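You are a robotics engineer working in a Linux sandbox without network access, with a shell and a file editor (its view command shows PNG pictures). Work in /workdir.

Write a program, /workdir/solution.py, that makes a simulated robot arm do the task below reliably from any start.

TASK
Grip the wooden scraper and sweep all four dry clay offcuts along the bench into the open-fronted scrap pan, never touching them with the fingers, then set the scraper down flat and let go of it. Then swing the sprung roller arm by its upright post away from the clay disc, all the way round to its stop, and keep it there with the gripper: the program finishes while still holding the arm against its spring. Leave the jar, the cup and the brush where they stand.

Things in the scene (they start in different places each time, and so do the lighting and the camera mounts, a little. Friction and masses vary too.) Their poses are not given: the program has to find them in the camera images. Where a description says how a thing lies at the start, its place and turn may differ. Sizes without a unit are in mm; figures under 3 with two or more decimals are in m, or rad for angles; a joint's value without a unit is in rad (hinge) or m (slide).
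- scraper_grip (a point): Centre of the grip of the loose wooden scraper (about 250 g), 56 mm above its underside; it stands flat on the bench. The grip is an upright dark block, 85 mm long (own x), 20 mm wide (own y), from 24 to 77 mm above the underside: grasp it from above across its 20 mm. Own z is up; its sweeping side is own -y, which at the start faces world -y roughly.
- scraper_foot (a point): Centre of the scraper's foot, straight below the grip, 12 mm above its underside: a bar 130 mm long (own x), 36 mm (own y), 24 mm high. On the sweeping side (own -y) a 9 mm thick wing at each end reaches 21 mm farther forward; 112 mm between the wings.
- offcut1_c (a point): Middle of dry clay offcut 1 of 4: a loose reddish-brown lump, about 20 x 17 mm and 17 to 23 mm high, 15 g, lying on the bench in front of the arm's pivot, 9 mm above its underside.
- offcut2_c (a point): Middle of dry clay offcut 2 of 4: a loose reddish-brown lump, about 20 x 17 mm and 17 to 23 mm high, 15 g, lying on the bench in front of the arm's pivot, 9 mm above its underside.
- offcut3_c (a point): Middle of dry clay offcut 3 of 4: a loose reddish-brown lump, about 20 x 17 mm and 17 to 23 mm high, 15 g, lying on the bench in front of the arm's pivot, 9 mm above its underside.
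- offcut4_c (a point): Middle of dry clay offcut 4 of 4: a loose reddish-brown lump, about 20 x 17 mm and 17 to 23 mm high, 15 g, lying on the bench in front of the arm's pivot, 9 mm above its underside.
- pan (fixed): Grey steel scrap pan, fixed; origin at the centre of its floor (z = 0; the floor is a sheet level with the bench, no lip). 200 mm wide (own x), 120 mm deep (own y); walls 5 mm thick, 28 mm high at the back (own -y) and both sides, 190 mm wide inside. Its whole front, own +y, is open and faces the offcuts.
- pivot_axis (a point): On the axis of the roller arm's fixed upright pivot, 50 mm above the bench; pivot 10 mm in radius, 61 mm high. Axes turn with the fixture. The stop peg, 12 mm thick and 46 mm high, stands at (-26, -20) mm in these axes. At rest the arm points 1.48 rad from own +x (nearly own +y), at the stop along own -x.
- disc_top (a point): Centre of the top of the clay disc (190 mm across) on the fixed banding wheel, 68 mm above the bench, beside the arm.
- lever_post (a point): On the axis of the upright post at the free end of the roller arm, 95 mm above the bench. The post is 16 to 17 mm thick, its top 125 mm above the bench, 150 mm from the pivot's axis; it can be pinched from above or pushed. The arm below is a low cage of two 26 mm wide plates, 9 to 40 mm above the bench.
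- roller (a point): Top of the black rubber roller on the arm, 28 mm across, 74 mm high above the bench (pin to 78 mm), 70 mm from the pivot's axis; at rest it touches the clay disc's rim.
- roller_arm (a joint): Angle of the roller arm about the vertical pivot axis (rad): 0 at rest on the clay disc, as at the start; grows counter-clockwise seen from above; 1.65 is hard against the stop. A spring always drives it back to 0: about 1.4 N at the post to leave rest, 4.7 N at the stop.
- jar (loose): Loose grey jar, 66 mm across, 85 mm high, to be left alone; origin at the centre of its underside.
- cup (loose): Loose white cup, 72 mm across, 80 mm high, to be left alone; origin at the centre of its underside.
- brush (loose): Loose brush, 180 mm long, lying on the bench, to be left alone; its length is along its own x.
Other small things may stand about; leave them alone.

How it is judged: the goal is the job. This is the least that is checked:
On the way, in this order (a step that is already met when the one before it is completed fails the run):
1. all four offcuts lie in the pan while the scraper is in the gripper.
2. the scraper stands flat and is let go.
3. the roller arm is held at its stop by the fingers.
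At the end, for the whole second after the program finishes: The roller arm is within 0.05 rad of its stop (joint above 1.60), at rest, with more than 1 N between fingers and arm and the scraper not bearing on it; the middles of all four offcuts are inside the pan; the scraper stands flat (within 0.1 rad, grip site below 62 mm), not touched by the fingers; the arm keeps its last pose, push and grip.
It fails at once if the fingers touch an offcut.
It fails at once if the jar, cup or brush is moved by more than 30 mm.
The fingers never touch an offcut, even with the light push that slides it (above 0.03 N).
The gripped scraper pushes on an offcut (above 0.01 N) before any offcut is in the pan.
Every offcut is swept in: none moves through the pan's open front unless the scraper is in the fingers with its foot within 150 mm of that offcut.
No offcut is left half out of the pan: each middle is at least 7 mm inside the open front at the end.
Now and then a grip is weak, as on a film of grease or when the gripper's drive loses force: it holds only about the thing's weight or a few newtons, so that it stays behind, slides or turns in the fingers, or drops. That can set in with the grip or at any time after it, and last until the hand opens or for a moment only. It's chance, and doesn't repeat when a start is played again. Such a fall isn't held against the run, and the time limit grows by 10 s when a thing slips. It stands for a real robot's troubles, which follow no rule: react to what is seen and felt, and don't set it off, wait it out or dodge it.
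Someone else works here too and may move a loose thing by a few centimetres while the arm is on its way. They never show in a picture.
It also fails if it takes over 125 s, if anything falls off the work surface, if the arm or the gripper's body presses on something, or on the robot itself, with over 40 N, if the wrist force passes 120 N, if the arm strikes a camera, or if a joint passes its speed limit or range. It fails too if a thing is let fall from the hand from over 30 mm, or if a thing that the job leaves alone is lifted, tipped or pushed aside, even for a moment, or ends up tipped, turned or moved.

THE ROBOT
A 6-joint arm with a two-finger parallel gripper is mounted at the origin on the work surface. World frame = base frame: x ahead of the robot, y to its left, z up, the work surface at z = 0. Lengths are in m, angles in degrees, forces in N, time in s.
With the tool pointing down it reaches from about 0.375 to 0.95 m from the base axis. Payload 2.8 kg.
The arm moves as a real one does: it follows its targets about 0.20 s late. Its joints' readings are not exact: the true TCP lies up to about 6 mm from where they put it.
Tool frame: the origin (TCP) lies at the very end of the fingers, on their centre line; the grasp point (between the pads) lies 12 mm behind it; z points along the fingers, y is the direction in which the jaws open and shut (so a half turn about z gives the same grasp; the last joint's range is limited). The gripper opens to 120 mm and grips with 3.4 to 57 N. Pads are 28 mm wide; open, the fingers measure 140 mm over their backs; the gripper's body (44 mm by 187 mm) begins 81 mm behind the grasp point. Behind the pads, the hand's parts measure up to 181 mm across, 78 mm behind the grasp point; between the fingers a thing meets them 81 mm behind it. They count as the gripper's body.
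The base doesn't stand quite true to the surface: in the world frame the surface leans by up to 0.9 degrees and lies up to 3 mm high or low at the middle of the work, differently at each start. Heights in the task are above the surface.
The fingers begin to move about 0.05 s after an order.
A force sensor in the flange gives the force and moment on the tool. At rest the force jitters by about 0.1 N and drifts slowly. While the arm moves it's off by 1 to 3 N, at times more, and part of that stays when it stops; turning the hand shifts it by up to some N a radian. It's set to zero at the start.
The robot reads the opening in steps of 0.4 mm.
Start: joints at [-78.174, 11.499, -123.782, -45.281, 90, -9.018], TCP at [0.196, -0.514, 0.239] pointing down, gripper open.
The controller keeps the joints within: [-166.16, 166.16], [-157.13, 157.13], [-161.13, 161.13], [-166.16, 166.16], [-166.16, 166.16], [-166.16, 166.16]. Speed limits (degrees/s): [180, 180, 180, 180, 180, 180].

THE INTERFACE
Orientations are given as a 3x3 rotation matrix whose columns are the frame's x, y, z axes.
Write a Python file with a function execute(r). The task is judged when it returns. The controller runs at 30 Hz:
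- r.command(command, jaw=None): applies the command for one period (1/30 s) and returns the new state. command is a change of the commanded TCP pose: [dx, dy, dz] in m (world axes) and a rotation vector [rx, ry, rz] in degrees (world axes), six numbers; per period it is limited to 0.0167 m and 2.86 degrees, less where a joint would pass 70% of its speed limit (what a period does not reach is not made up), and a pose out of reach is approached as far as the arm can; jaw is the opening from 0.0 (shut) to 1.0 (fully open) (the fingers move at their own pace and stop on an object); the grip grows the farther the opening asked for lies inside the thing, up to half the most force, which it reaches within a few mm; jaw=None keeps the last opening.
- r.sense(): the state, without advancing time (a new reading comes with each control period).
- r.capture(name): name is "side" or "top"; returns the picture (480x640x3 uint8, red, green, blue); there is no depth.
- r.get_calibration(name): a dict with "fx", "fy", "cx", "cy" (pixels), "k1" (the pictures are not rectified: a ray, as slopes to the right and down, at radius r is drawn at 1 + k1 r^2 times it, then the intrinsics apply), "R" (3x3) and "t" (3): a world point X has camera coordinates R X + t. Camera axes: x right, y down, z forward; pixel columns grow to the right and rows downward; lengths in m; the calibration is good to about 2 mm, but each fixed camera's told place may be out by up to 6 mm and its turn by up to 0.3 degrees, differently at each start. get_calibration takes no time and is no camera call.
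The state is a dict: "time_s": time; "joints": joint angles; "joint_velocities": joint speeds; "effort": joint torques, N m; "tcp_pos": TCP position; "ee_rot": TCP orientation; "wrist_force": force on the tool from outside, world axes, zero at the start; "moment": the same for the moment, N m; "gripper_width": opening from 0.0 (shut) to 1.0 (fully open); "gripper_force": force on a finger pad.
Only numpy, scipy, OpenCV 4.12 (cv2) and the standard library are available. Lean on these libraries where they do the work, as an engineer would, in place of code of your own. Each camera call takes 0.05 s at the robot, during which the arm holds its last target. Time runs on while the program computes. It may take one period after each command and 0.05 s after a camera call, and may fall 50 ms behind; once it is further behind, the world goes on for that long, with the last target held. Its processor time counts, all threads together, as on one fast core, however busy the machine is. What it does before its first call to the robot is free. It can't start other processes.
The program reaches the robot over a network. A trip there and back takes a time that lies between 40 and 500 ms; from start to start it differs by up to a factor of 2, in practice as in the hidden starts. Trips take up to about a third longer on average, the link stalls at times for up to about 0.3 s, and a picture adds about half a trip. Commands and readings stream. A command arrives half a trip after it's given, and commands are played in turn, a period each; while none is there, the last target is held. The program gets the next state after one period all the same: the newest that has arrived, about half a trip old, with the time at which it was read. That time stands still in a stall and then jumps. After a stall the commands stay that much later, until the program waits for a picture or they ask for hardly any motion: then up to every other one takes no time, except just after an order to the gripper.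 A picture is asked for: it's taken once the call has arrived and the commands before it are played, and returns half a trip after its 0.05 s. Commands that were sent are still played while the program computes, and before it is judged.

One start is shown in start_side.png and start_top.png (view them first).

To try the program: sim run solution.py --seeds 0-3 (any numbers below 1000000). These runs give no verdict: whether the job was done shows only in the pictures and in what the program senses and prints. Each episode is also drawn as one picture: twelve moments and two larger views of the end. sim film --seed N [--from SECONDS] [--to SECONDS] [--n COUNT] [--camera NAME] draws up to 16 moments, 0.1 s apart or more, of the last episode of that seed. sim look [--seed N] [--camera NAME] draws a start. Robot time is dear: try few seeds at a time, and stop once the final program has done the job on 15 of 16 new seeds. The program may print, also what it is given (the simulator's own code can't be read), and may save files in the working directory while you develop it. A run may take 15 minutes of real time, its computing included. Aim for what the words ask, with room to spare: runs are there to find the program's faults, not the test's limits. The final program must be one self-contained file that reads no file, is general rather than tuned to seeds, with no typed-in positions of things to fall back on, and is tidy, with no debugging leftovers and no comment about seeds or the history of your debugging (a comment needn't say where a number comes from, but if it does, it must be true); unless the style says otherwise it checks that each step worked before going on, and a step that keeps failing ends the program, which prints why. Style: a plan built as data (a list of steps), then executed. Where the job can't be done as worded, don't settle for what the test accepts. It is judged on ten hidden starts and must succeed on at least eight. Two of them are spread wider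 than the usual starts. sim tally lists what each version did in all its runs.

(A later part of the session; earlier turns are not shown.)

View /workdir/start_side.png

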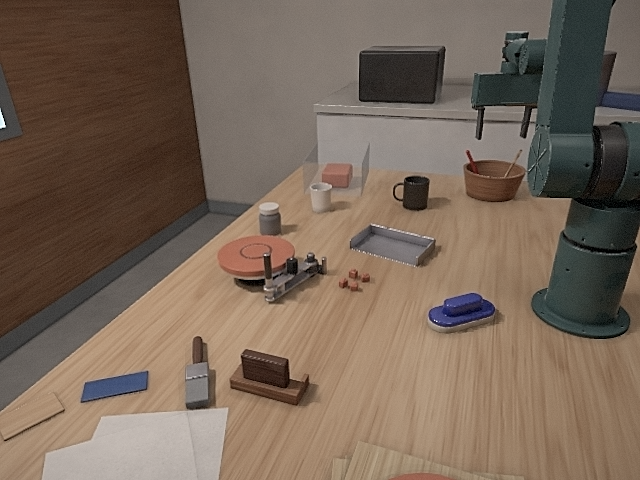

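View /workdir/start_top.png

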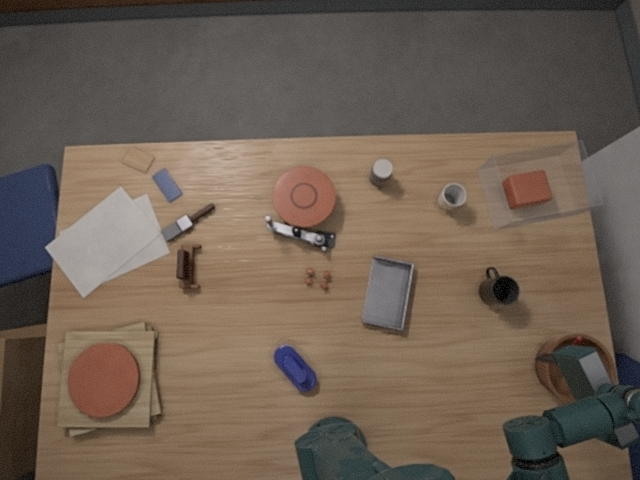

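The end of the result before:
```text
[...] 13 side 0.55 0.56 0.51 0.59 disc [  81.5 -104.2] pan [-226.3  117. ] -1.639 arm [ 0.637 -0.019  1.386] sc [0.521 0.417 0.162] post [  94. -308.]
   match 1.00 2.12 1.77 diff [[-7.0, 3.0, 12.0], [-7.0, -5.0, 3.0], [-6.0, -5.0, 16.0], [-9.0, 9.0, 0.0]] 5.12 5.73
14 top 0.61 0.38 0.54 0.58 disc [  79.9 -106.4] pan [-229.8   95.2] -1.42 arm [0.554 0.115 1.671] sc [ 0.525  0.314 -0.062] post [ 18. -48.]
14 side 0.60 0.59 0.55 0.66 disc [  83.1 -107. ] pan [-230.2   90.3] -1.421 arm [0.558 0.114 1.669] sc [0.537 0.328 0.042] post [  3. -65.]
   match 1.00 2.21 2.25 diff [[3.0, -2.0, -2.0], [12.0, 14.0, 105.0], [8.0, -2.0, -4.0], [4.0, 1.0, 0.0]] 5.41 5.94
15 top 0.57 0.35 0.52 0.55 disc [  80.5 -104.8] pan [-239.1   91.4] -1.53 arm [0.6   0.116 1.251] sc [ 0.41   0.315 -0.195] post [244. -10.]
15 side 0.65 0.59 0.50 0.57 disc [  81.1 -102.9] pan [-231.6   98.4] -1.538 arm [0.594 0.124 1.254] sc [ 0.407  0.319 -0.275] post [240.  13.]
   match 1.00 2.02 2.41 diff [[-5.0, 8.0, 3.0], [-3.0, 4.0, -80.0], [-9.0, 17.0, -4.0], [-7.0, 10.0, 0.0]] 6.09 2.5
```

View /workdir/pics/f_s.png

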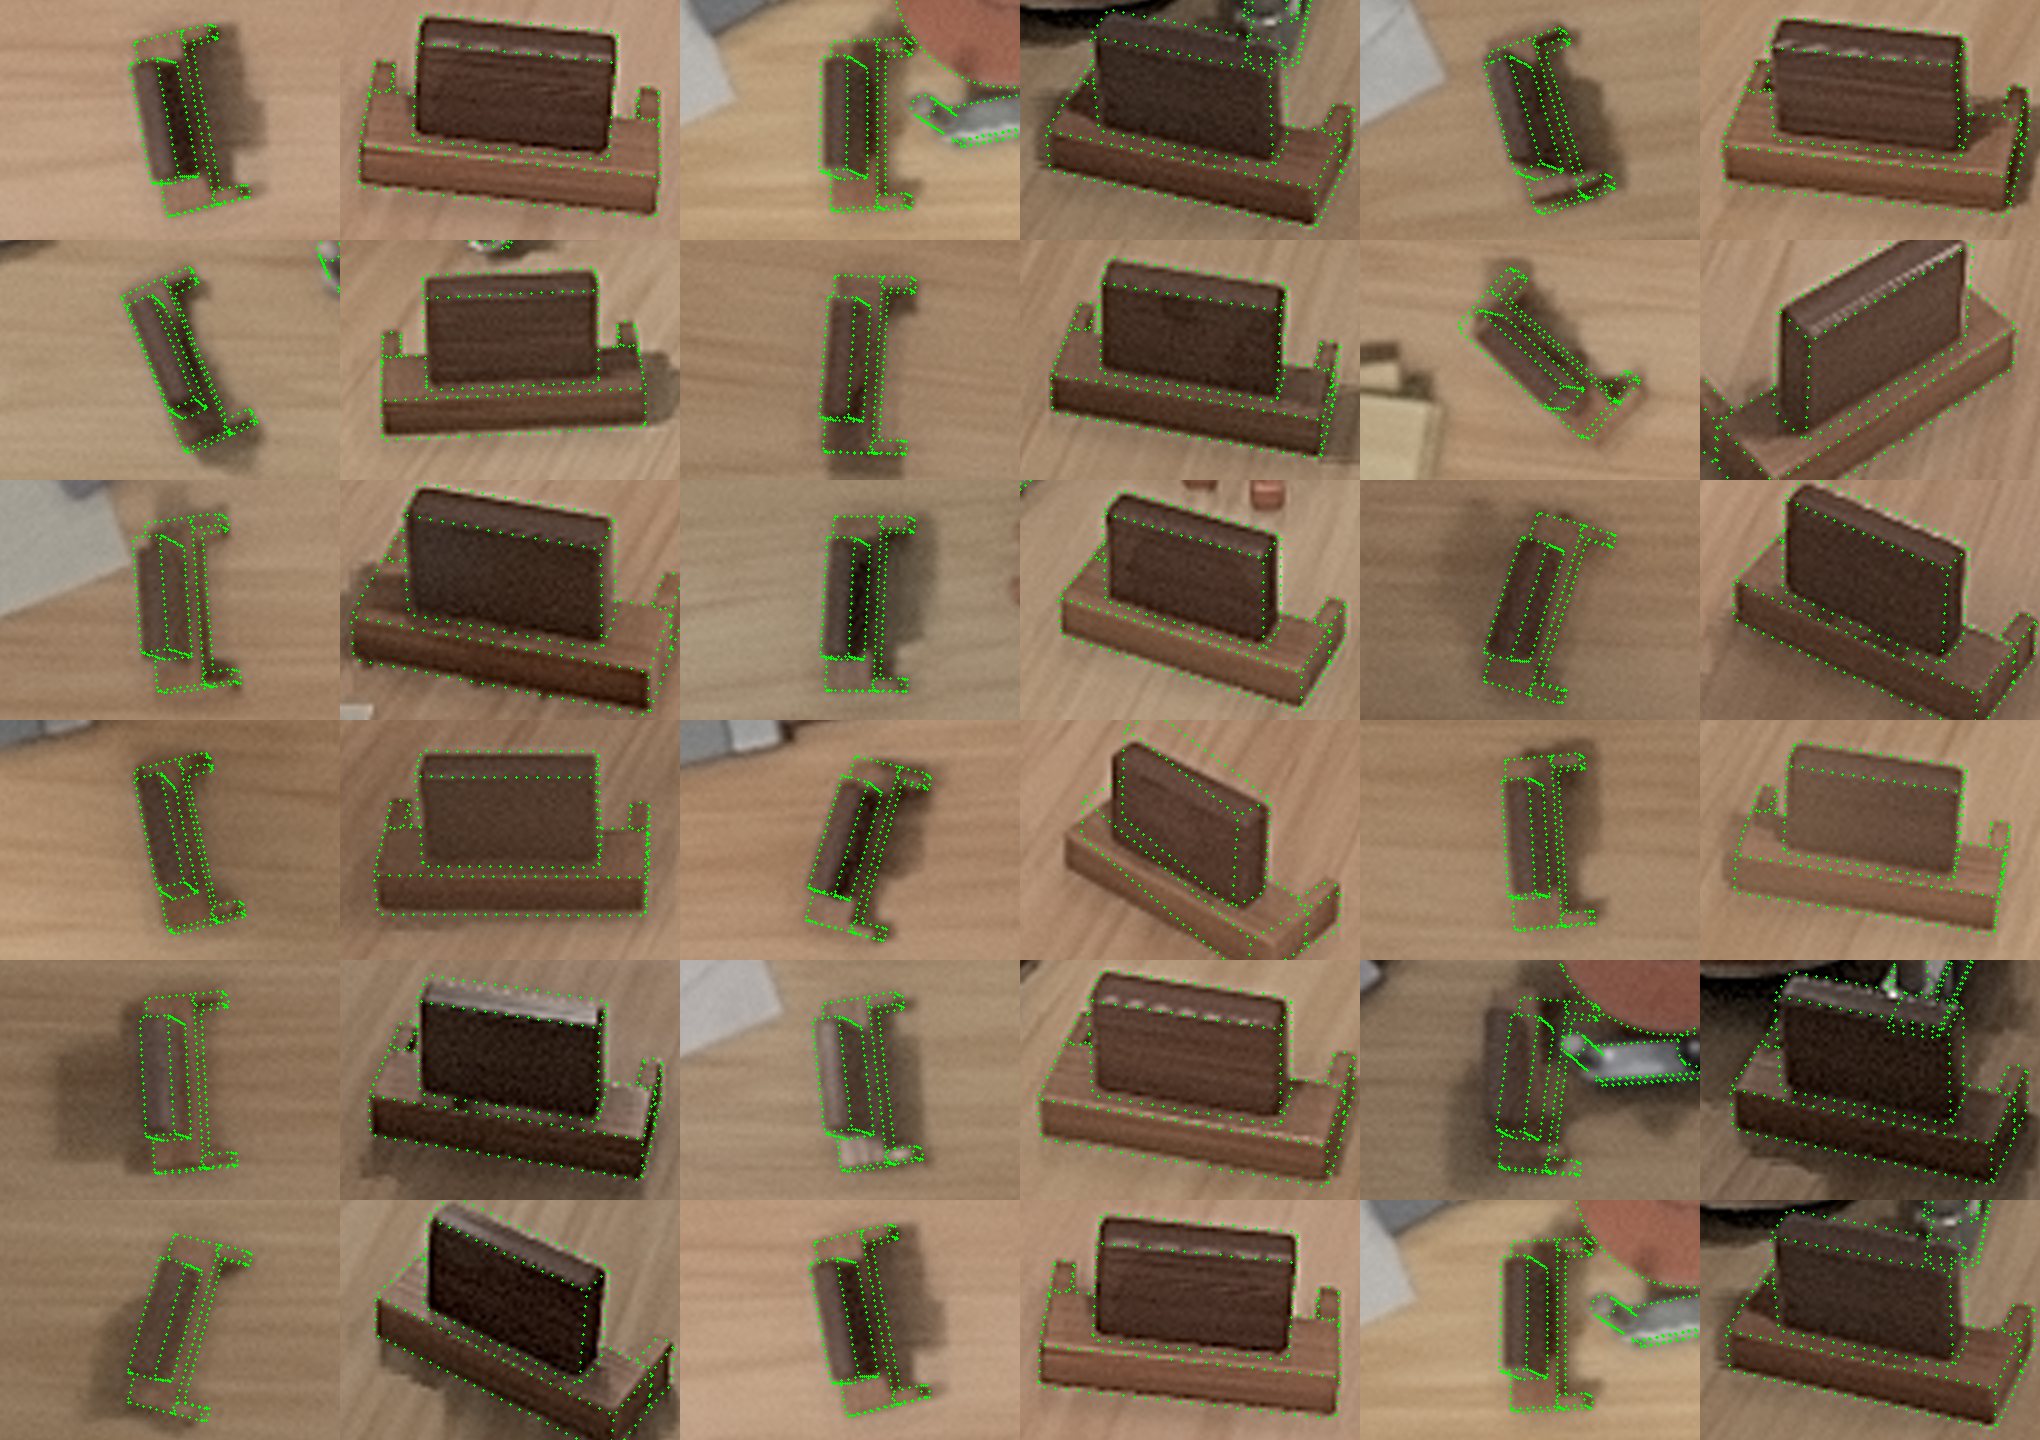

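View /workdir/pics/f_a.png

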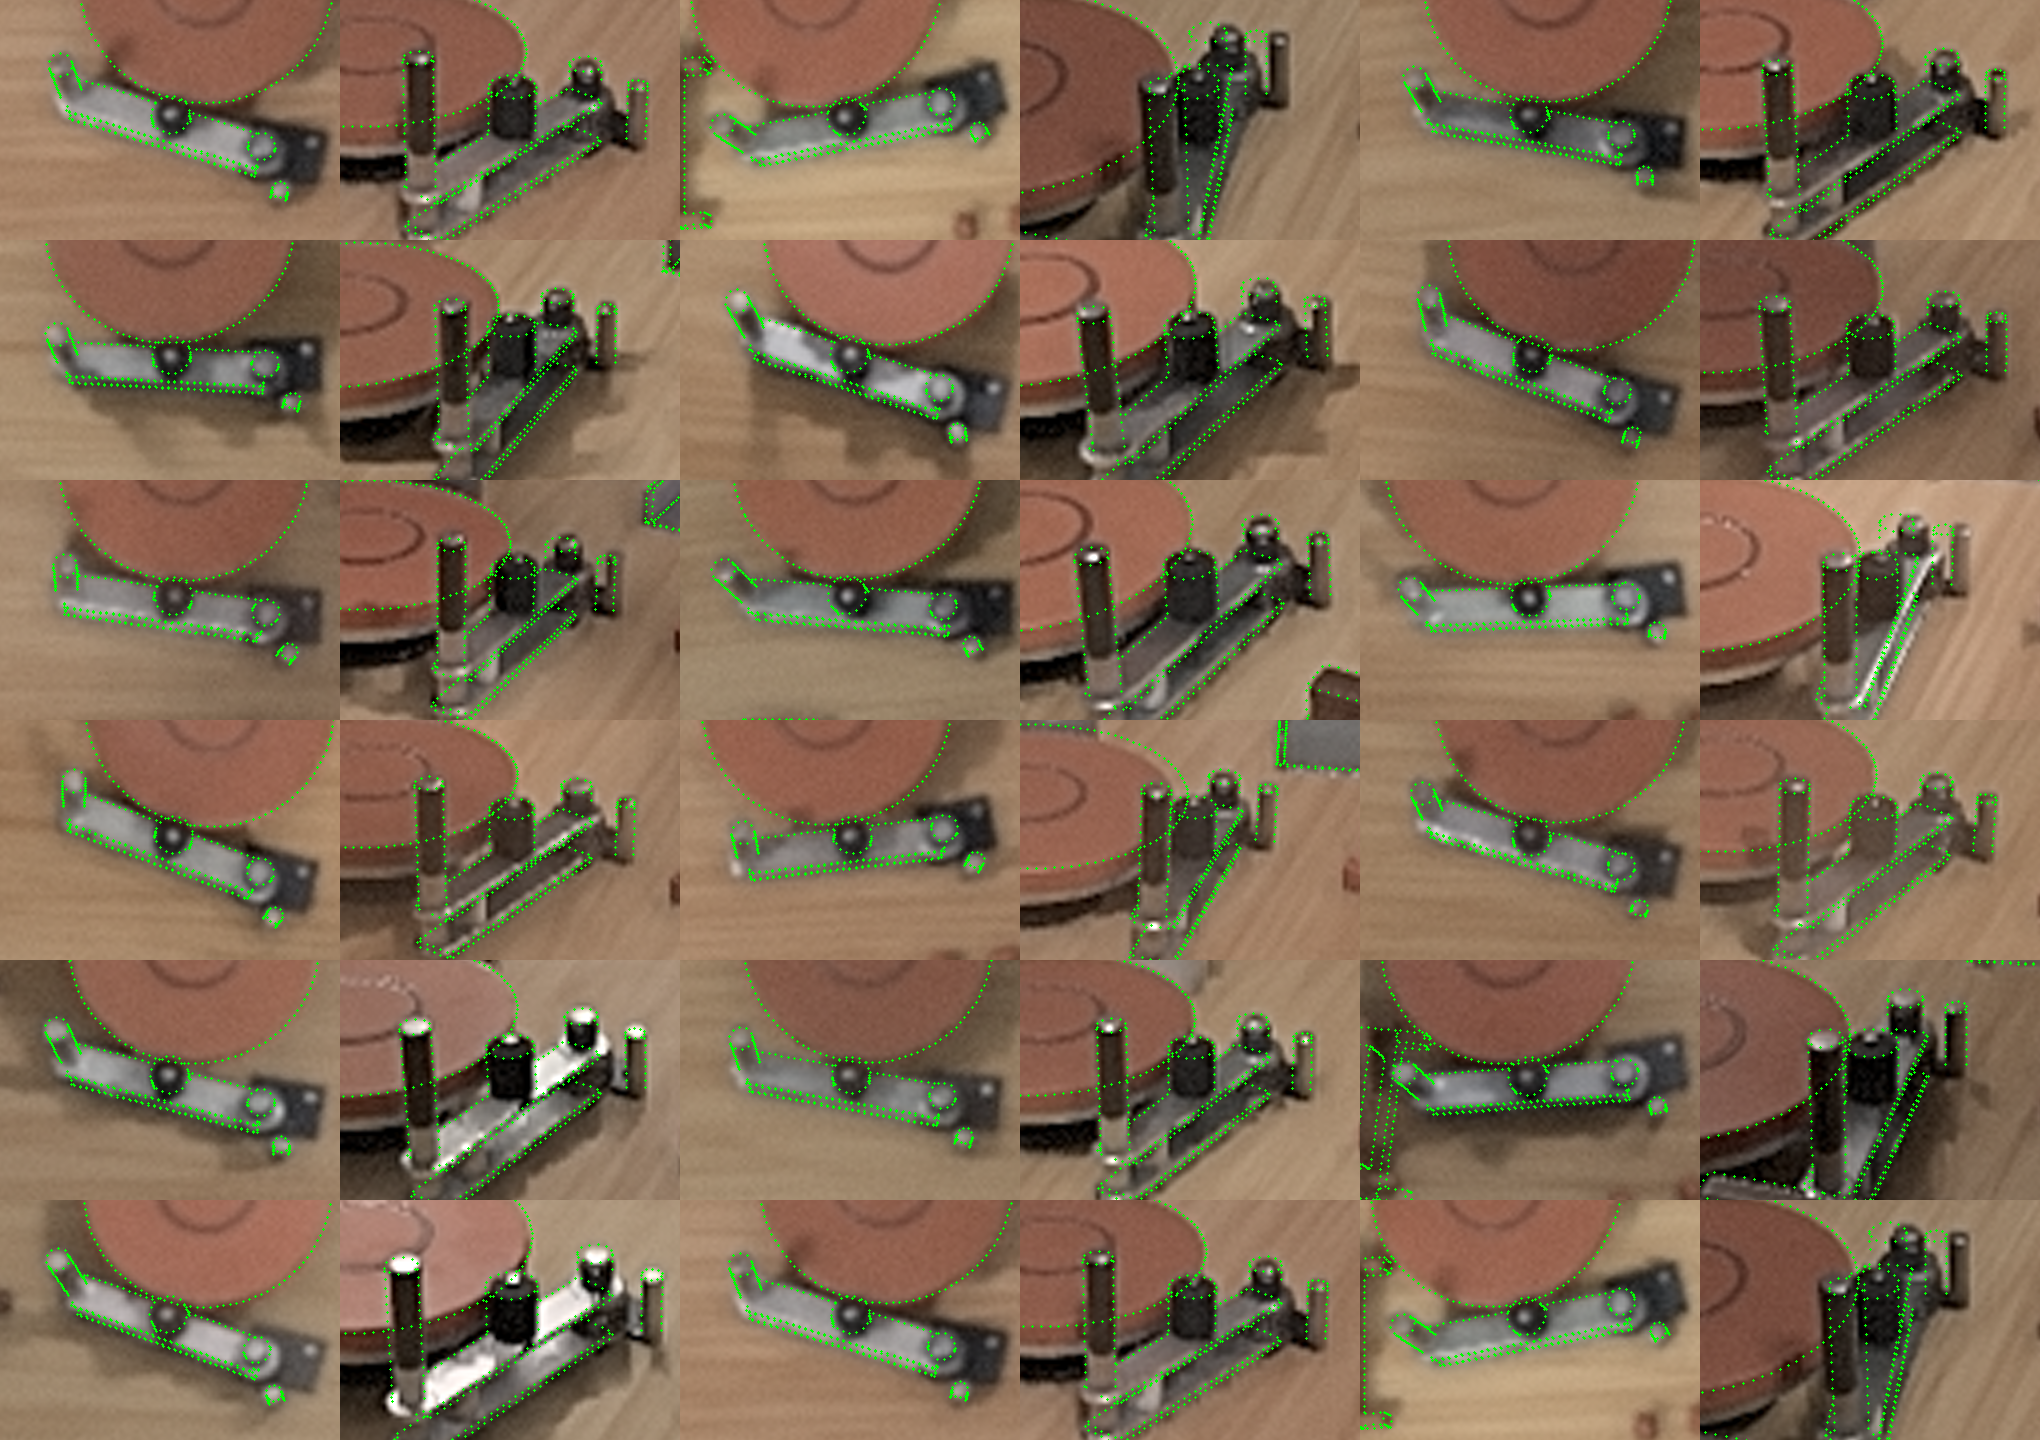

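```bash
cd /workdir; cat > dev/exp1.py <<'E'
import numpy as np, pickle
from scipy.spatial.transform import Rotation as Ro
def down(y): return np.array([[np.cos(y),np.sin(y),0],[np.sin(y),-np.cos(y),0],[0,0,-1]])
def execute(r):
    s=r.sense();print(s)
    P=s['tcp_pos'].copy();R=s['ee_rot'].copy();log=[];pics={};tag=['']
    def step(p,Rn,jaw=None):
        nonlocal P,R
        s=r.command(list(p-P)+list(Ro.from_matrix(Rn@R.T).as_rotvec(degrees=True)),jaw);P=p;R=Rn
        log.append((tag[0],P.copy(),s));return s
    def move(p,yaw,T,jaw=None):
        p=np.array(p,float);p0=P.copy();R0=R.copy();w=Ro.from_matrix(down(yaw)@R0.T).as_rotvec();n=int(T*30)
        for k in range(1,n+1):
            u=(1-np.cos(np.pi*k/n))/2;step(p0+u*(p-p0),Ro.from_rotvec(u*w).as_matrix()@R0,jaw)
    def wait(T,jaw=None):
        for _ in range(int(T*30)):s=step(P,R,jaw)
        return s
    def look(n):
        pics[n]=(r.capture('top'),r.capture('side'),wait(.04));s=pics[n][2]
        print(n,round(s['time_s'],2),((s['tcp_pos']-P)*1e3).round(1),s['wrist_force'].round(1),s['moment'].round(2),round(s['gripper_width']*120,1),round(s['gripper_force'],1),Ro.from_matrix(s['ee_rot']@R.T).as_rotvec(degrees=True).round(2),s['joints'].round())
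    wait(.5);look('start')
    tag[0]='go';move([.5,-.15,.26],-.3,1.8,.45);move([.397,.342,.2],.22,2.2);move([.397,.342,.11],.22,1);wait(1);look('hover')
    tag[0]='down';move([.397,.342,.048],.22,1.2);wait(.8);look('down')
    tag[0]='close';wait(1.2,0.);look('closed')
    tag[0]='lift';move([.397,.342,.06],.22,.6);wait(.8);look('lift')
    tag[0]='carry';move([.497,.12,.06],-.2,2);wait(.8);look('behind')
    tag[0]='touch'
    f0=wait(.1)['wrist_force']
    for k in range(120):
        s=step(P-[0,0,.0002],R)
        if s['wrist_force'][2]-f0[2]>8:break
    wait(.8);look('touch')
    tag[0]='up';move(P+[0,0,.008],-.2,.5);wait(.7);look('up')
    tag[0]='sweep';move([.45,-.17,P[2]],-.17,3.5);wait(.6);look('in')
    tag[0]='back';move([.465,-.085,P[2]],-.17,1);wait(.6);look('out')
    pickle.dump((log,pics,{n:r.get_calibration(n) for n in('top','side')}),open('/workdir/data/e1.pkl','wb'))
E
sim run dev/exp1.py --seeds 0
cat > dev/z.py <<'E'
import pickle,cv2,numpy as np
log,pics,cal=pickle.load(open('data/e1.pkl','rb'))
rows=[np.hstack([p[0][100:450,130:480],p[1][70:420,190:540]]) for n,p in pics.items() if n in('hover','down','lift','behind','in','out')]
cv2.imwrite('pics/z.png',cv2.resize(np.vstack([np.hstack(rows[k:k+2]) for k in (0,2,4)])[...,::-1],None,fx=1.4,fy=1.4))
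for k,(t,P,s) in enumerate(log):
    if (t in('close','touch','lift','up') and k%3==0) or k%10==0: print(t,round(s['time_s'],2),(P*1e3).round(1),((s['tcp_pos']-P)*1e3).round(1),s['wrist_force'].round(1),round(s['gripper_width']*120,1),round(s['gripper_force'],1))
E
python3 dev/z.py
```

View /workdir/pics/z.png

```text
seed 0: ran (34.27 s, 0.12 s of it while the program computed)
  peaks (forces smoothed over 0.04 s; joint_speed as a share of its limit): {'wrist_N': 8.71, 'joint_speed': 0.27}
  printed:
    {'time_s': 0.0, 'joints': array([ -78.1753138 ,   11.77589254, -123.79760297,  -45.01293448,
             89.99778524,   -9.02079482]), 'joint_velocities': array([ 0.15026224, -0.05114129, -0.27736522, -0.0244144 , -0.13689957,
           -0.01398451]), 'effort': array([-2.02427631e-01, -2.30328485e+01,  2.38001727e+01, -3.86723152e+00,
            8.19268973e-04,  1.84925468e-03]), 'tcp_pos': array([ 0.19535078, -0.51232528,  0.23483433]), 'ee_rot': array([[ 0.35583921, -0.93454496, -0.00204264],
           [-0.93449718, -0.35584193,  0.00956794],
           [-0.00966853, -0.00149581, -0.99995214]]), 'wrist_force': array([0., 0., 0.]), 'moment': array([-4.75420733e-05, -6.68932160e-04,  4.04644020e-04]), 'gripper_force': 0.0, 'gripper_width': 0.9997834776815455}
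    start 1.2 [ 0. -0.  0.] [ 0.  -0.4 -0.2] [-0.02  0.01 -0.01] 120.0 0.0 [-0.01 -0.    0.  ] [ -78.   12. -124.  -45.   90.   -9.]
    hover 7.99 [ 0.3 -1.7  3.7] [-5.1 -2.6 -0.3] [-0.09  0.18  0.04] 53.8 0.0 [ 0.02 -0.57  0.01] [  31.   28. -133.  -72.   90.   19.]
    down 10.81 [ 0.3 -1.6  3.7] [-5.8 -3.7  0.7] [-0.13  0.2   0.05] 53.8 0.0 [ 0.02 -0.57  0.02] [  31.   39. -133.  -83.   90.   19.]
    closed 12.82 [ 0.1 -1.5  3.6] [-5.6 -2.8 -1.2] [-0.07  0.17  0.06] 19.8 28.5 [ 0.06 -0.52  0.01] [  31.   39. -133.  -83.   90.   19.]
    lift 15.03 [ 0.3 -1.4  3.7] [-6.  -2.9 -2.7] [-0.07  0.21  0.06] 19.8 28.5 [ 0.07 -0.55  0.02] [  31.   37. -133.  -81.   90.   19.]
    behind 18.63 [ 0.4 -1.8  3.7] [-4.6 -0.9 -3. ] [-0.01  0.17  0.04] 19.8 28.5 [-0.22 -0.53 -0.  ] [   4.   36. -135.  -82.   90.   15.]
    touch 23.36 [ 3.  -1.7  5.9] [-5.8 -2.   8.4] [-0.17  0.36  0.06] 19.8 28.5 [-0.2  -0.98 -0.  ] [   4.   40. -135.  -86.   90.   15.]
    up 25.34 [ 0.4 -1.6  3.7] [-5.1 -0.4 -2.7] [-0.02  0.18  0.03] 19.8 28.5 [-0.18 -0.53 -0.  ] [   4.   38. -135.  -84.   90.   15.]
    in 30.15 [ 0.6 -1.7  4. ] [-4.8 -0.7 -2.8] [0.04 0.15 0.03] 19.8 28.5 [-0.18 -0.57 -0.  ] [ -31.   38. -140.  -88.   90.  -21.]
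    out 32.73 [ 0.4 -1.7  3.7] [-4.6 -1.8 -2.3] [-0.04  0.16  0.02] 19.8 28.5 [-0.18 -0.53 -0.  ] [ -21.   38. -141.  -90.   90.  -11.]
seed 0 drawn, picture: /workdir/pics/film_17_0.png
1 run
 0.0 [ 195.4 -512.3  234.8] [0. 0. 0.] [0. 0. 0.] 120.0 0.0
 0.24 [ 195.4 -512.3  234.8] [ 0. -0.  0.] [-0.3 -0.3 -0. ] 120.0 0.0
go 1.35 [ 201.8 -504.7  235.4] [-6.4 -7.6 -0.5] [ 0.1 -0.9  0.1] 120.0 0.0
go 1.69 [ 249.8 -447.6  239.3] [-53.3 -64.1  -3.9] [-1.5 -0.4 -1.7] 70.3 0.0
go 2.03 [ 330.  -352.2  246. ] [ -96.4 -117.9   -4.2] [-0.6 -0.   0. ] 54.2 0.0
go 2.36 [ 416.  -249.9  253.1] [-111.3 -139.    -3.8] [-3.   0.4 -0.9] 53.8 0.0
go 2.69 [ 479.6 -174.3  258.3] [ -89.1 -111.8   -2.7] [-3.5 -0.5 -0.1] 53.8 0.0
go 3.02 [ 499.9 -149.7  260. ] [-38.8 -48.4   3.5] [-3.5 -1.6  0.9] 53.8 0.0
go 3.36 [ 493.1 -117.   256. ] [  3.  -38.5   9.4] [-4.8 -1.8 -0.5] 53.8 0.0
go 3.69 [476.3 -37.  246.2] [ 20.2 -96.3  13. ] [-4.6 -2.3 -1.1] 53.8 0.0
go 4.03 [453.4  72.6 232.9] [  29.4 -137.1   19.4] [-5.4 -1.7  0.5] 53.8 0.0
go 4.34 [429.4 187.4 218.9] [  34.5 -158.1   22.3] [-5.6 -2.7 -1.2] 53.8 0.0
go 4.68 [409.6 281.9 207.3] [  30.3 -135.    23.4] [-5.2 -4.6  0.9] 53.8 0.0
go 5.03 [398.5 335.1 200.8] [ 14.8 -84.2  13.6] [-5.1 -2.9 -0.1] 53.8 0.0
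go 5.35 [397. 342. 194.] [  1.6 -24.8  12.1] [-5.5 -2.7  0.9] 53.8 0.0
go 5.68 [397. 342. 155.] [ 0.3 -2.9 47.3] [-5.5 -3.6  0.4] 53.8 0.0
go 6.01 [397. 342. 116.] [ 3.8  0.1 61.2] [-5.6 -2.2  0.1] 53.8 0.0
go 6.34 [397. 342. 110.] [ 3.7  0.  23.9] [-5.5 -3.  -0.2] 53.8 0.0
go 6.69 [397. 342. 110.] [ 1.7 -1.2  5.2] [-5.3 -2.3  0.1] 53.8 0.0
go 7.01 [397. 342. 110.] [ 0.6 -1.3  4.1] [-5.9 -2.8 -0. ] 53.8 0.0
down 8.12 [397.  342.  108.1] [ 0.3 -1.6  5.5] [-5.2 -2.4 -0.3] 53.8 0.0
down 8.44 [397.  342.   89.6] [ 0.5 -1.5 23.7] [-5.7 -2.5  0.1] 53.8 0.0
down 8.79 [397.  342.   63.5] [ 0.5 -1.5 36.1] [-5.3 -2.9  0.2] 53.8 0.0
down 9.12 [397.  342.   48.5] [-0.1 -1.9 25.7] [-5.5 -2.6  0.8] 53.8 0.0
down 9.45 [397. 342.  48.] [-2.2 -3.2  6.2] [-5.9 -3.   0.1] 53.8 0.0
down 9.79 [397. 342.  48.] [ 0.1 -1.8  3.8] [-6.1 -3.6 -0. ] 53.8 0.0
close 10.84 [397. 342.  48.] [ 0.3 -1.7  3.7] [-5.7 -3.7  0.6] 53.8 0.0
close 10.92 [397. 342.  48.] [ 0.3 -1.7  3.7] [-5.7 -3.7  0.6] 53.8 0.0
close 10.94 [397. 342.  48.] [ 0.3 -1.6  3.7] [-5.7 -3.8  0.6] 53.8 0.0
close 11.04 [397. 342.  48.] [ 0.3 -1.6  3.7] [-5.9 -3.6  0.6] 53.8 0.0
close 11.15 [397. 342.  48.] [ 0.3 -1.6  3.7] [-5.8 -3.7  0.3] 42.6 0.0
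close 11.23 [397. 342.  48.] [ 0.6 -2.1  3.7] [-5.1 -5.2  1.4] 20.6 0.7
close 11.35 [397. 342.  48.] [ 0.1 -1.4  3.6] [-7.2 -3.2  0.1] 19.8 28.5
close 11.42 [397. 342.  48.] [ 0.1 -1.4  3.6] [-6.4 -3.3 -1. ] 19.8 28.5
close 11.53 [397. 342.  48.] [ 0.1 -1.5  3.6] [-6.2 -3.  -0.8] 19.8 28.5
close 11.57 [397. 342.  48.] [ 0.1 -1.5  3.6] [-6.1 -2.9 -1.1] 19.8 28.5
close 11.64 [397. 342.  48.] [ 0.1 -1.5  3.6] [-6.4 -3.  -0.8] 19.8 28.5
close 11.74 [397. 342.  48.] [ 0.1 -1.5  3.6] [-6.  -2.9 -1.2] 19.8 28.5
close 11.85 [397. 342.  48.] [ 0.1 -1.5  3.6] [-6. -3. -1.] 19.8 28.5
close 11.9 [397. 342.  48.] [ 0.1 -1.5  3.6] [-5.7 -2.9 -1.3] 19.8 28.5
close 11.93 [397. 342.  48.] [ 0.1 -1.5  3.6] [-5.7 -2.9 -1.1] 19.8 28.5
close 12.82 [397. 342.  48.] [ 0.1 -1.5  3.6] [-5.6 -2.8 -1.2] 19.8 28.5
lift 12.93 [397.  342.   48.8] [ 0.1 -1.5  2.8] [-5.8 -2.8 -1.2] 19.8 28.5
lift 13.03 [397. 342.  51.] [ 0.1 -1.5  0.6] [-5.7 -2.8 -1.1] 19.8 28.5
lift 13.13 [397. 342.  54.] [ 0.1 -1.5 -2.4] [-5.9 -2.7 -0.9] 19.8 28.5
lift 13.22 [397. 342.  57.] [ 0.1 -1.5 -5.4] [-5.8 -2.9 -1.1] 19.8 28.5
lift 13.31 [397.  342.   59.2] [ 0.1 -1.5 -7.6] [-5.6 -2.8 -1.2] 19.8 28.5
lift 13.34 [397.  342.   59.6] [ 0.1 -1.5 -8.1] [-5.8 -2.7 -1.1] 19.8 28.5
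lift 13.43 [397. 342.  60.] [-0.2 -1.8 -7.9] [-6.8 -2.7 -3.1] 19.8 28.5
lift 13.53 [397. 342.  60.] [ 0.6 -1.2 -4.1] [-5.6 -2.1 -3.2] 19.8 28.5
lift 13.62 [397. 342.  60.] [ 1.1 -0.8 -0.6] [-5.7 -3.8 -3.5] 19.8 28.5
lift 13.68 [397. 342.  60.] [ 1.5 -0.6  1.1] [-5.6 -2.9 -2.6] 19.8 28.5
lift 13.71 [397. 342.  60.] [ 1.7 -0.5  2. ] [-5.5 -3.2 -2.8] 19.8 28.5
lift 13.82 [397. 342.  60.] [ 1.9 -0.4  3.8] [-5.6 -2.8 -2.8] 19.8 28.5
lift 13.93 [397. 342.  60.] [ 1.8 -0.4  4.2] [-5.8 -2.8 -2.3] 19.8 28.5
lift 14.03 [397. 342.  60.] [ 1.5 -0.6  4.3] [-5.9 -2.5 -2.7] 19.8 28.5
lift 14.12 [397. 342.  60.] [ 0.7 -1.1  3.8] [-5.7 -3.  -2.5] 19.8 28.5
lift 14.22 [397. 342.  60.] [ 0.5 -1.2  3.8] [-5.8 -2.3 -2.5] 19.8 28.5
carry 15.13 [397.6 340.6  60. ] [-0.3 -0.2  3.7] [-6.1 -3.1 -2.3] 19.8 28.5
carry 15.47 [408.1 317.3  60. ] [-10.5  22.8   3.7] [-6.4 -3.2 -2.6] 19.8 28.5
carry 15.82 [429.1 270.8  60. ] [-25.6  52.6   2.5] [-6.2 -2.3 -2.6] 19.8 28.5
carry 16.12 [454.8 213.6  60. ] [-33.6  73.7   3.4] [-5.4 -1.8 -3.1] 19.8 28.5
carry 16.4 [478.5 161.1  60. ] [-37.2  82.    3.5] [-6.6 -2.5 -2.4] 19.8 28.5
carry 16.82 [493.7 127.4  60. ] [-23.9  50.1   3.5] [-4.7 -1.2 -2.1] 19.8 28.5
carry 17.12 [497. 120.  60.] [-9.2 19.3  5. ] [-5.3 -1.2 -1.5] 19.8 28.5
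carry 17.47 [497. 120.  60.] [ 0.6 -0.   5.7] [-4.9 -2.4 -2.6] 19.8 28.5
carry 17.8 [497. 120.  60.] [ 0.4 -1.6  3.9] [-5.3 -0.2 -2.8] 19.8 28.5
touch 18.67 [497. 120.  60.] [ 0.4 -1.8  3.7] [-5.  -0.7 -2.6] 19.8 28.5
touch 18.77 [497.  120.   59.8] [ 0.4 -1.8  3.9] [-5.  -0.7 -2.8] 19.8 28.5
touch 18.88 [497.  120.   59.2] [ 0.4 -1.8  4.5] [-4.6 -0.7 -2.5] 19.8 28.5
touch 18.92 [497. 120.  59.] [ 0.4 -1.8  4.7] [-4.9 -0.6 -2.8] 19.8 28.5
touch 18.98 [497.  120.   58.6] [ 0.4 -1.8  5.1] [-4.7 -0.8 -2.7] 19.8 28.5
touch 19.08 [497. 120.  58.] [ 0.4 -1.8  5.7] [-4.9 -0.7 -2.6] 19.8 28.5
touch 19.17 [497.  120.   57.4] [ 0.4 -1.7  6.2] [-4.5 -0.6 -2.2] 19.8 28.5
touch 19.26 [497. 120.  57.] [-0.1 -1.7  5.7] [-4.9 -0.7 -2.6] 19.8 28.5
touch 19.28 [497.  120.   56.8] [-0.2 -1.7  5.6] [-5.  -0.8 -2.8] 19.8 28.5
touch 19.37 [497.  120.   56.2] [-0.6 -1.7  5.5] [-5.4 -1.7 -3.2] 19.8 28.5
touch 19.48 [497.  120.   55.6] [-1.2 -1.7  4.9] [-4.5 -0.8 -2.4] 19.8 28.5
touch 19.59 [497. 120.  55.] [-0.8 -1.7  5.2] [-4.  -0.3 -2.2] 19.8 28.5
touch 19.69 [497.  120.   54.4] [-0.1 -1.6  5.7] [-4.3 -1.1 -1.7] 19.8 28.5
touch 19.78 [497.  120.   53.8] [ 0.2 -1.6  6. ] [-4.2 -0.9 -1.8] 19.8 28.5
touch 19.88 [497.  120.   53.2] [ 0.2 -1.6  6.1] [-4.9 -0.9 -2.2] 19.8 28.5
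touch 19.9 [497. 120.  53.] [ 0.2 -1.6  6.2] [-4.9 -1.  -2.1] 19.8 28.5
touch 19.98 [497.  120.   52.6] [ 0.2 -1.7  6.1] [-4.8 -1.3 -1.8] 19.8 28.5
touch 20.09 [497. 120.  52.] [ 0.1 -1.6  6.1] [-4.4 -0.5 -2.1] 19.8 28.5
touch 20.19 [497.  120.   51.4] [ 0.1 -1.7  6.1] [-4.3 -0.9 -1.9] 19.8 28.5
touch 20.26 [497. 120.  51.] [ 0.1 -1.7  6.1] [-4.4 -0.9 -2.4] 19.8 28.5
touch 20.29 [497.  120.   50.8] [ 0.1 -1.6  6.1] [-4.9 -1.3 -2.5] 19.8 28.5
touch 20.38 [497.  120.   50.2] [ 0.7 -1.6  6.5] [-4.4 -1.8 -2.1] 19.8 28.5
touch 20.49 [497.  120.   49.6] [ 0.5 -1.6  6.3] [-4.3 -1.5 -2.8] 19.8 28.5
touch 20.57 [497. 120.  49.] [ 0.5 -1.6  6.4] [-3.8 -1.3 -2.3] 19.8 28.5
touch 20.68 [497.  120.   48.4] [ 0.3 -1.6  6.3] [-3.9 -1.4 -2.5] 19.8 28.5
touch 20.78 [497.  120.   47.8] [ 0.2 -1.7  6.3] [-4.7 -1.  -2.1] 19.8 28.5
touch 20.88 [497.  120.   47.2] [ 0.1 -1.6  6.2] [-4.8 -1.3 -2. ] 19.8 28.5
touch 20.91 [497. 120.  47.] [ 0.1 -1.7  6.2] [-4.9 -1.1 -2.7] 19.8 28.5
touch 20.98 [497.  120.   46.6] [ 0.3 -1.6  6.3] [-4.6 -1.  -2.5] 19.8 28.5
touch 21.09 [497. 120.  46.] [ 0.7 -1.6  6.4] [-4.3 -1.3 -2.1] 19.8 28.5
touch 21.18 [497.  120.   45.4] [ 0.5 -1.6  6.4] [-5.  -1.1 -1.8] 19.8 28.5
touch 21.24 [497. 120.  45.] [ 0.4 -1.6  6.4] [-4.7 -1.2 -1.6] 19.8 28.5
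touch 21.28 [497.  120.   44.8] [ 0.4 -1.6  6.3] [-4.7 -0.2 -1.8] 19.8 28.5
touch 21.38 [497.  120.   44.2] [ 0.2 -1.6  6.2] [-4.8 -0.8 -1.7] 19.8 28.5
touch 21.48 [497.  120.   43.6] [ 0.2 -1.7  6.3] [-4.9 -0.6 -1.1] 19.8 28.5
touch 21.57 [497. 120.  43.] [ 0.9 -1.6  6.8] [-4.9 -0.8  0.1] 19.8 28.5
touch 21.66 [497.  120.   42.4] [ 1.4 -1.5  7.3] [-6.2 -1.   2.9] 19.8 28.5
touch 21.78 [497. 120.  42.] [ 2.  -1.5  7.6] [-6.7 -1.1  7.8] 19.8 28.5
touch 21.88 [497. 120.  42.] [ 2.3 -1.6  7.3] [-6.7 -1.8  8.6] 19.8 28.5
touch 21.92 [497. 120.  42.] [ 2.4 -1.6  7.1] [-6.7 -1.8  8.7] 19.8 28.5
touch 21.95 [497. 120.  42.] [ 2.5 -1.6  7. ] [-6.7 -1.8  8.1] 19.8 28.5
touch 22.09 [497. 120.  42.] [ 2.8 -1.7  6.4] [-6.2 -1.9  8.5] 19.8 28.5
touch 22.15 [497. 120.  42.] [ 2.9 -1.7  6.1] [-6.2 -1.9  8. ] 19.8 28.5
touch 22.15 [497. 120.  42.] [ 2.9 -1.7  6.1] [-6.2 -1.9  8. ] 19.8 28.5
touch 22.15 [497. 120.  42.] [ 2.9 -1.7  6.1] [-6.2 -1.9  8. ] 19.8 28.5
touch 22.38 [497. 120.  42.] [ 3.  -1.7  5.9] [-5.9 -2.1  8.2] 19.8 28.5
touch 22.48 [497. 120.  42.] [ 3.  -1.7  5.9] [-5.4 -1.9  8.1] 19.8 28.5
touch 23.36 [497. 120.  42.] [ 3.  -1.7  5.9] [-5.8 -2.   8.4] 19.8 28.5
up 23.46 [497.  120.   42.8] [ 3.  -1.7  5.1] [-5.9 -2.   8.5] 19.8 28.5
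up 23.56 [497.  120.   44.8] [ 3.  -1.7  3.1] [-5.9 -2.1  8.4] 19.8 28.5
up 23.66 [497.  120.   47.2] [ 3.  -1.7  0.6] [-5.9 -1.9  8.2] 19.8 28.5
up 23.69 [497. 120.  48.] [ 3.  -1.7 -0.1] [-6.  -2.2  8.3] 19.8 28.5
up 23.76 [497.  120.   49.2] [ 3.  -1.7 -1.4] [-5.8 -2.1  8.3] 19.8 28.5
up 23.87 [497. 120.  50.] [ 3.  -1.7 -2.1] [-6.2 -1.8  8.3] 19.8 28.5
up 23.94 [497. 120.  50.] [ 3.  -1.7 -2.1] [-3.9 -1.6  5.5] 19.8 28.5
up 24.02 [497. 120.  50.] [ 2.1 -1.5 -2.1] [-4.  -0.9 -1. ] 19.8 28.5
up 24.05 [497. 120.  50.] [ 1.5 -1.5 -2. ] [-4.1 -0.8 -3. ] 19.8 28.5
up 24.06 [497. 120.  50.] [ 1.3 -1.5 -2. ] [-4.5 -1.2 -3.3] 19.8 28.5
up 24.06 [497. 120.  50.] [ 1.3 -1.5 -2. ] [-4.5 -1.2 -3.3] 19.8 28.5
up 24.35 [497. 120.  50.] [ 2.6 -1.5  3.8] [-4.  -1.7 -2.5] 19.8 28.5
up 24.45 [497. 120.  50.] [ 1.8 -1.5  3.9] [-5.2 -1.9 -2.8] 19.8 28.5
up 24.52 [497. 120.  50.] [ 1.1 -1.6  3.7] [-5.2 -0.8 -2.7] 19.8 28.5
sweep 25.43 [496.9 119.4  50. ] [ 0.5 -1.   3.7] [-5.  -0.6 -2.5] 19.8 28.5
sweep 25.77 [495.2 109.2  50. ] [2.  9.2 3.6] [-4.9 -0.5 -2. ] 19.8 28.5
sweep 26.11 [491.7  87.   50. ] [ 2.8 23.5  2.3] [-4.2 -1.3 -2.5] 19.8 28.5
sweep 26.41 [486.4  54.9  50. ] [ 6.7 39.2  3.4] [-4.7 -1.  -2.5] 19.8 28.5
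sweep 26.78 [480.1  15.7  50. ] [ 8.2 45.5  3.7] [-4.9 -1.5 -2.7] 19.8 28.5
sweep 26.92 [473.1 -27.2  50. ] [12.8 74.   3.7] [-4.6 -0.3 -3.2] 19.8 28.5
sweep 27.43 [466.2 -69.8  50. ] [12.5 72.4  3.8] [-4.6 -0.2 -2.2] 19.8 28.5
sweep 27.78 [ 460.  -108.5   50. ] [11.9 68.3  3.7] [-5.1  0.1 -1.6] 19.8 28.5
sweep 28.11 [ 454.9 -139.7   50. ] [10.4 59.   3.7] [-5.  -0.6 -2.7] 19.8 28.5
sweep 28.42 [ 451.5 -160.8   50. ] [ 6.7 46.3  3.7] [-5.7 -0.8 -2. ] 19.8 28.5
sweep 28.77 [ 450.  -169.7   50. ] [ 4.2 23.3  3.9] [-5.3 -0.3 -2.9] 19.8 28.5
sweep 29.09 [ 450. -170.   50.] [1.9 7.1 3.9] [-4.3 -1.5 -2.3] 19.8 28.5
sweep 29.43 [ 450. -170.   50.] [ 0.7 -1.   4. ] [-4.6 -0.9 -2.6] 19.8 28.5
back 30.56 [ 453.1 -152.5   50. ] [ -2.5 -19.2   4. ] [-4.9 -0.5 -2.9] 19.8 28.5
back 30.89 [ 460.6 -110.2   50. ] [ -7.5 -54.8   4. ] [-5.6 -2.2 -1.9] 19.8 28.5
back 31.23 [465.  -85.2  50. ] [ -5.4 -38.2   3.6] [-4.2 -0.7 -2.9] 19.8 28.5
back 31.57 [465. -85.  50.] [-0.4 -6.7  3.7] [-4.8 -1.2 -2.2] 19.8 28.5
back 32.73 [465. -85.  50.] [ 0.4 -1.7  3.7] [-4.6 -1.8 -2.3] 19.8 28.5
```

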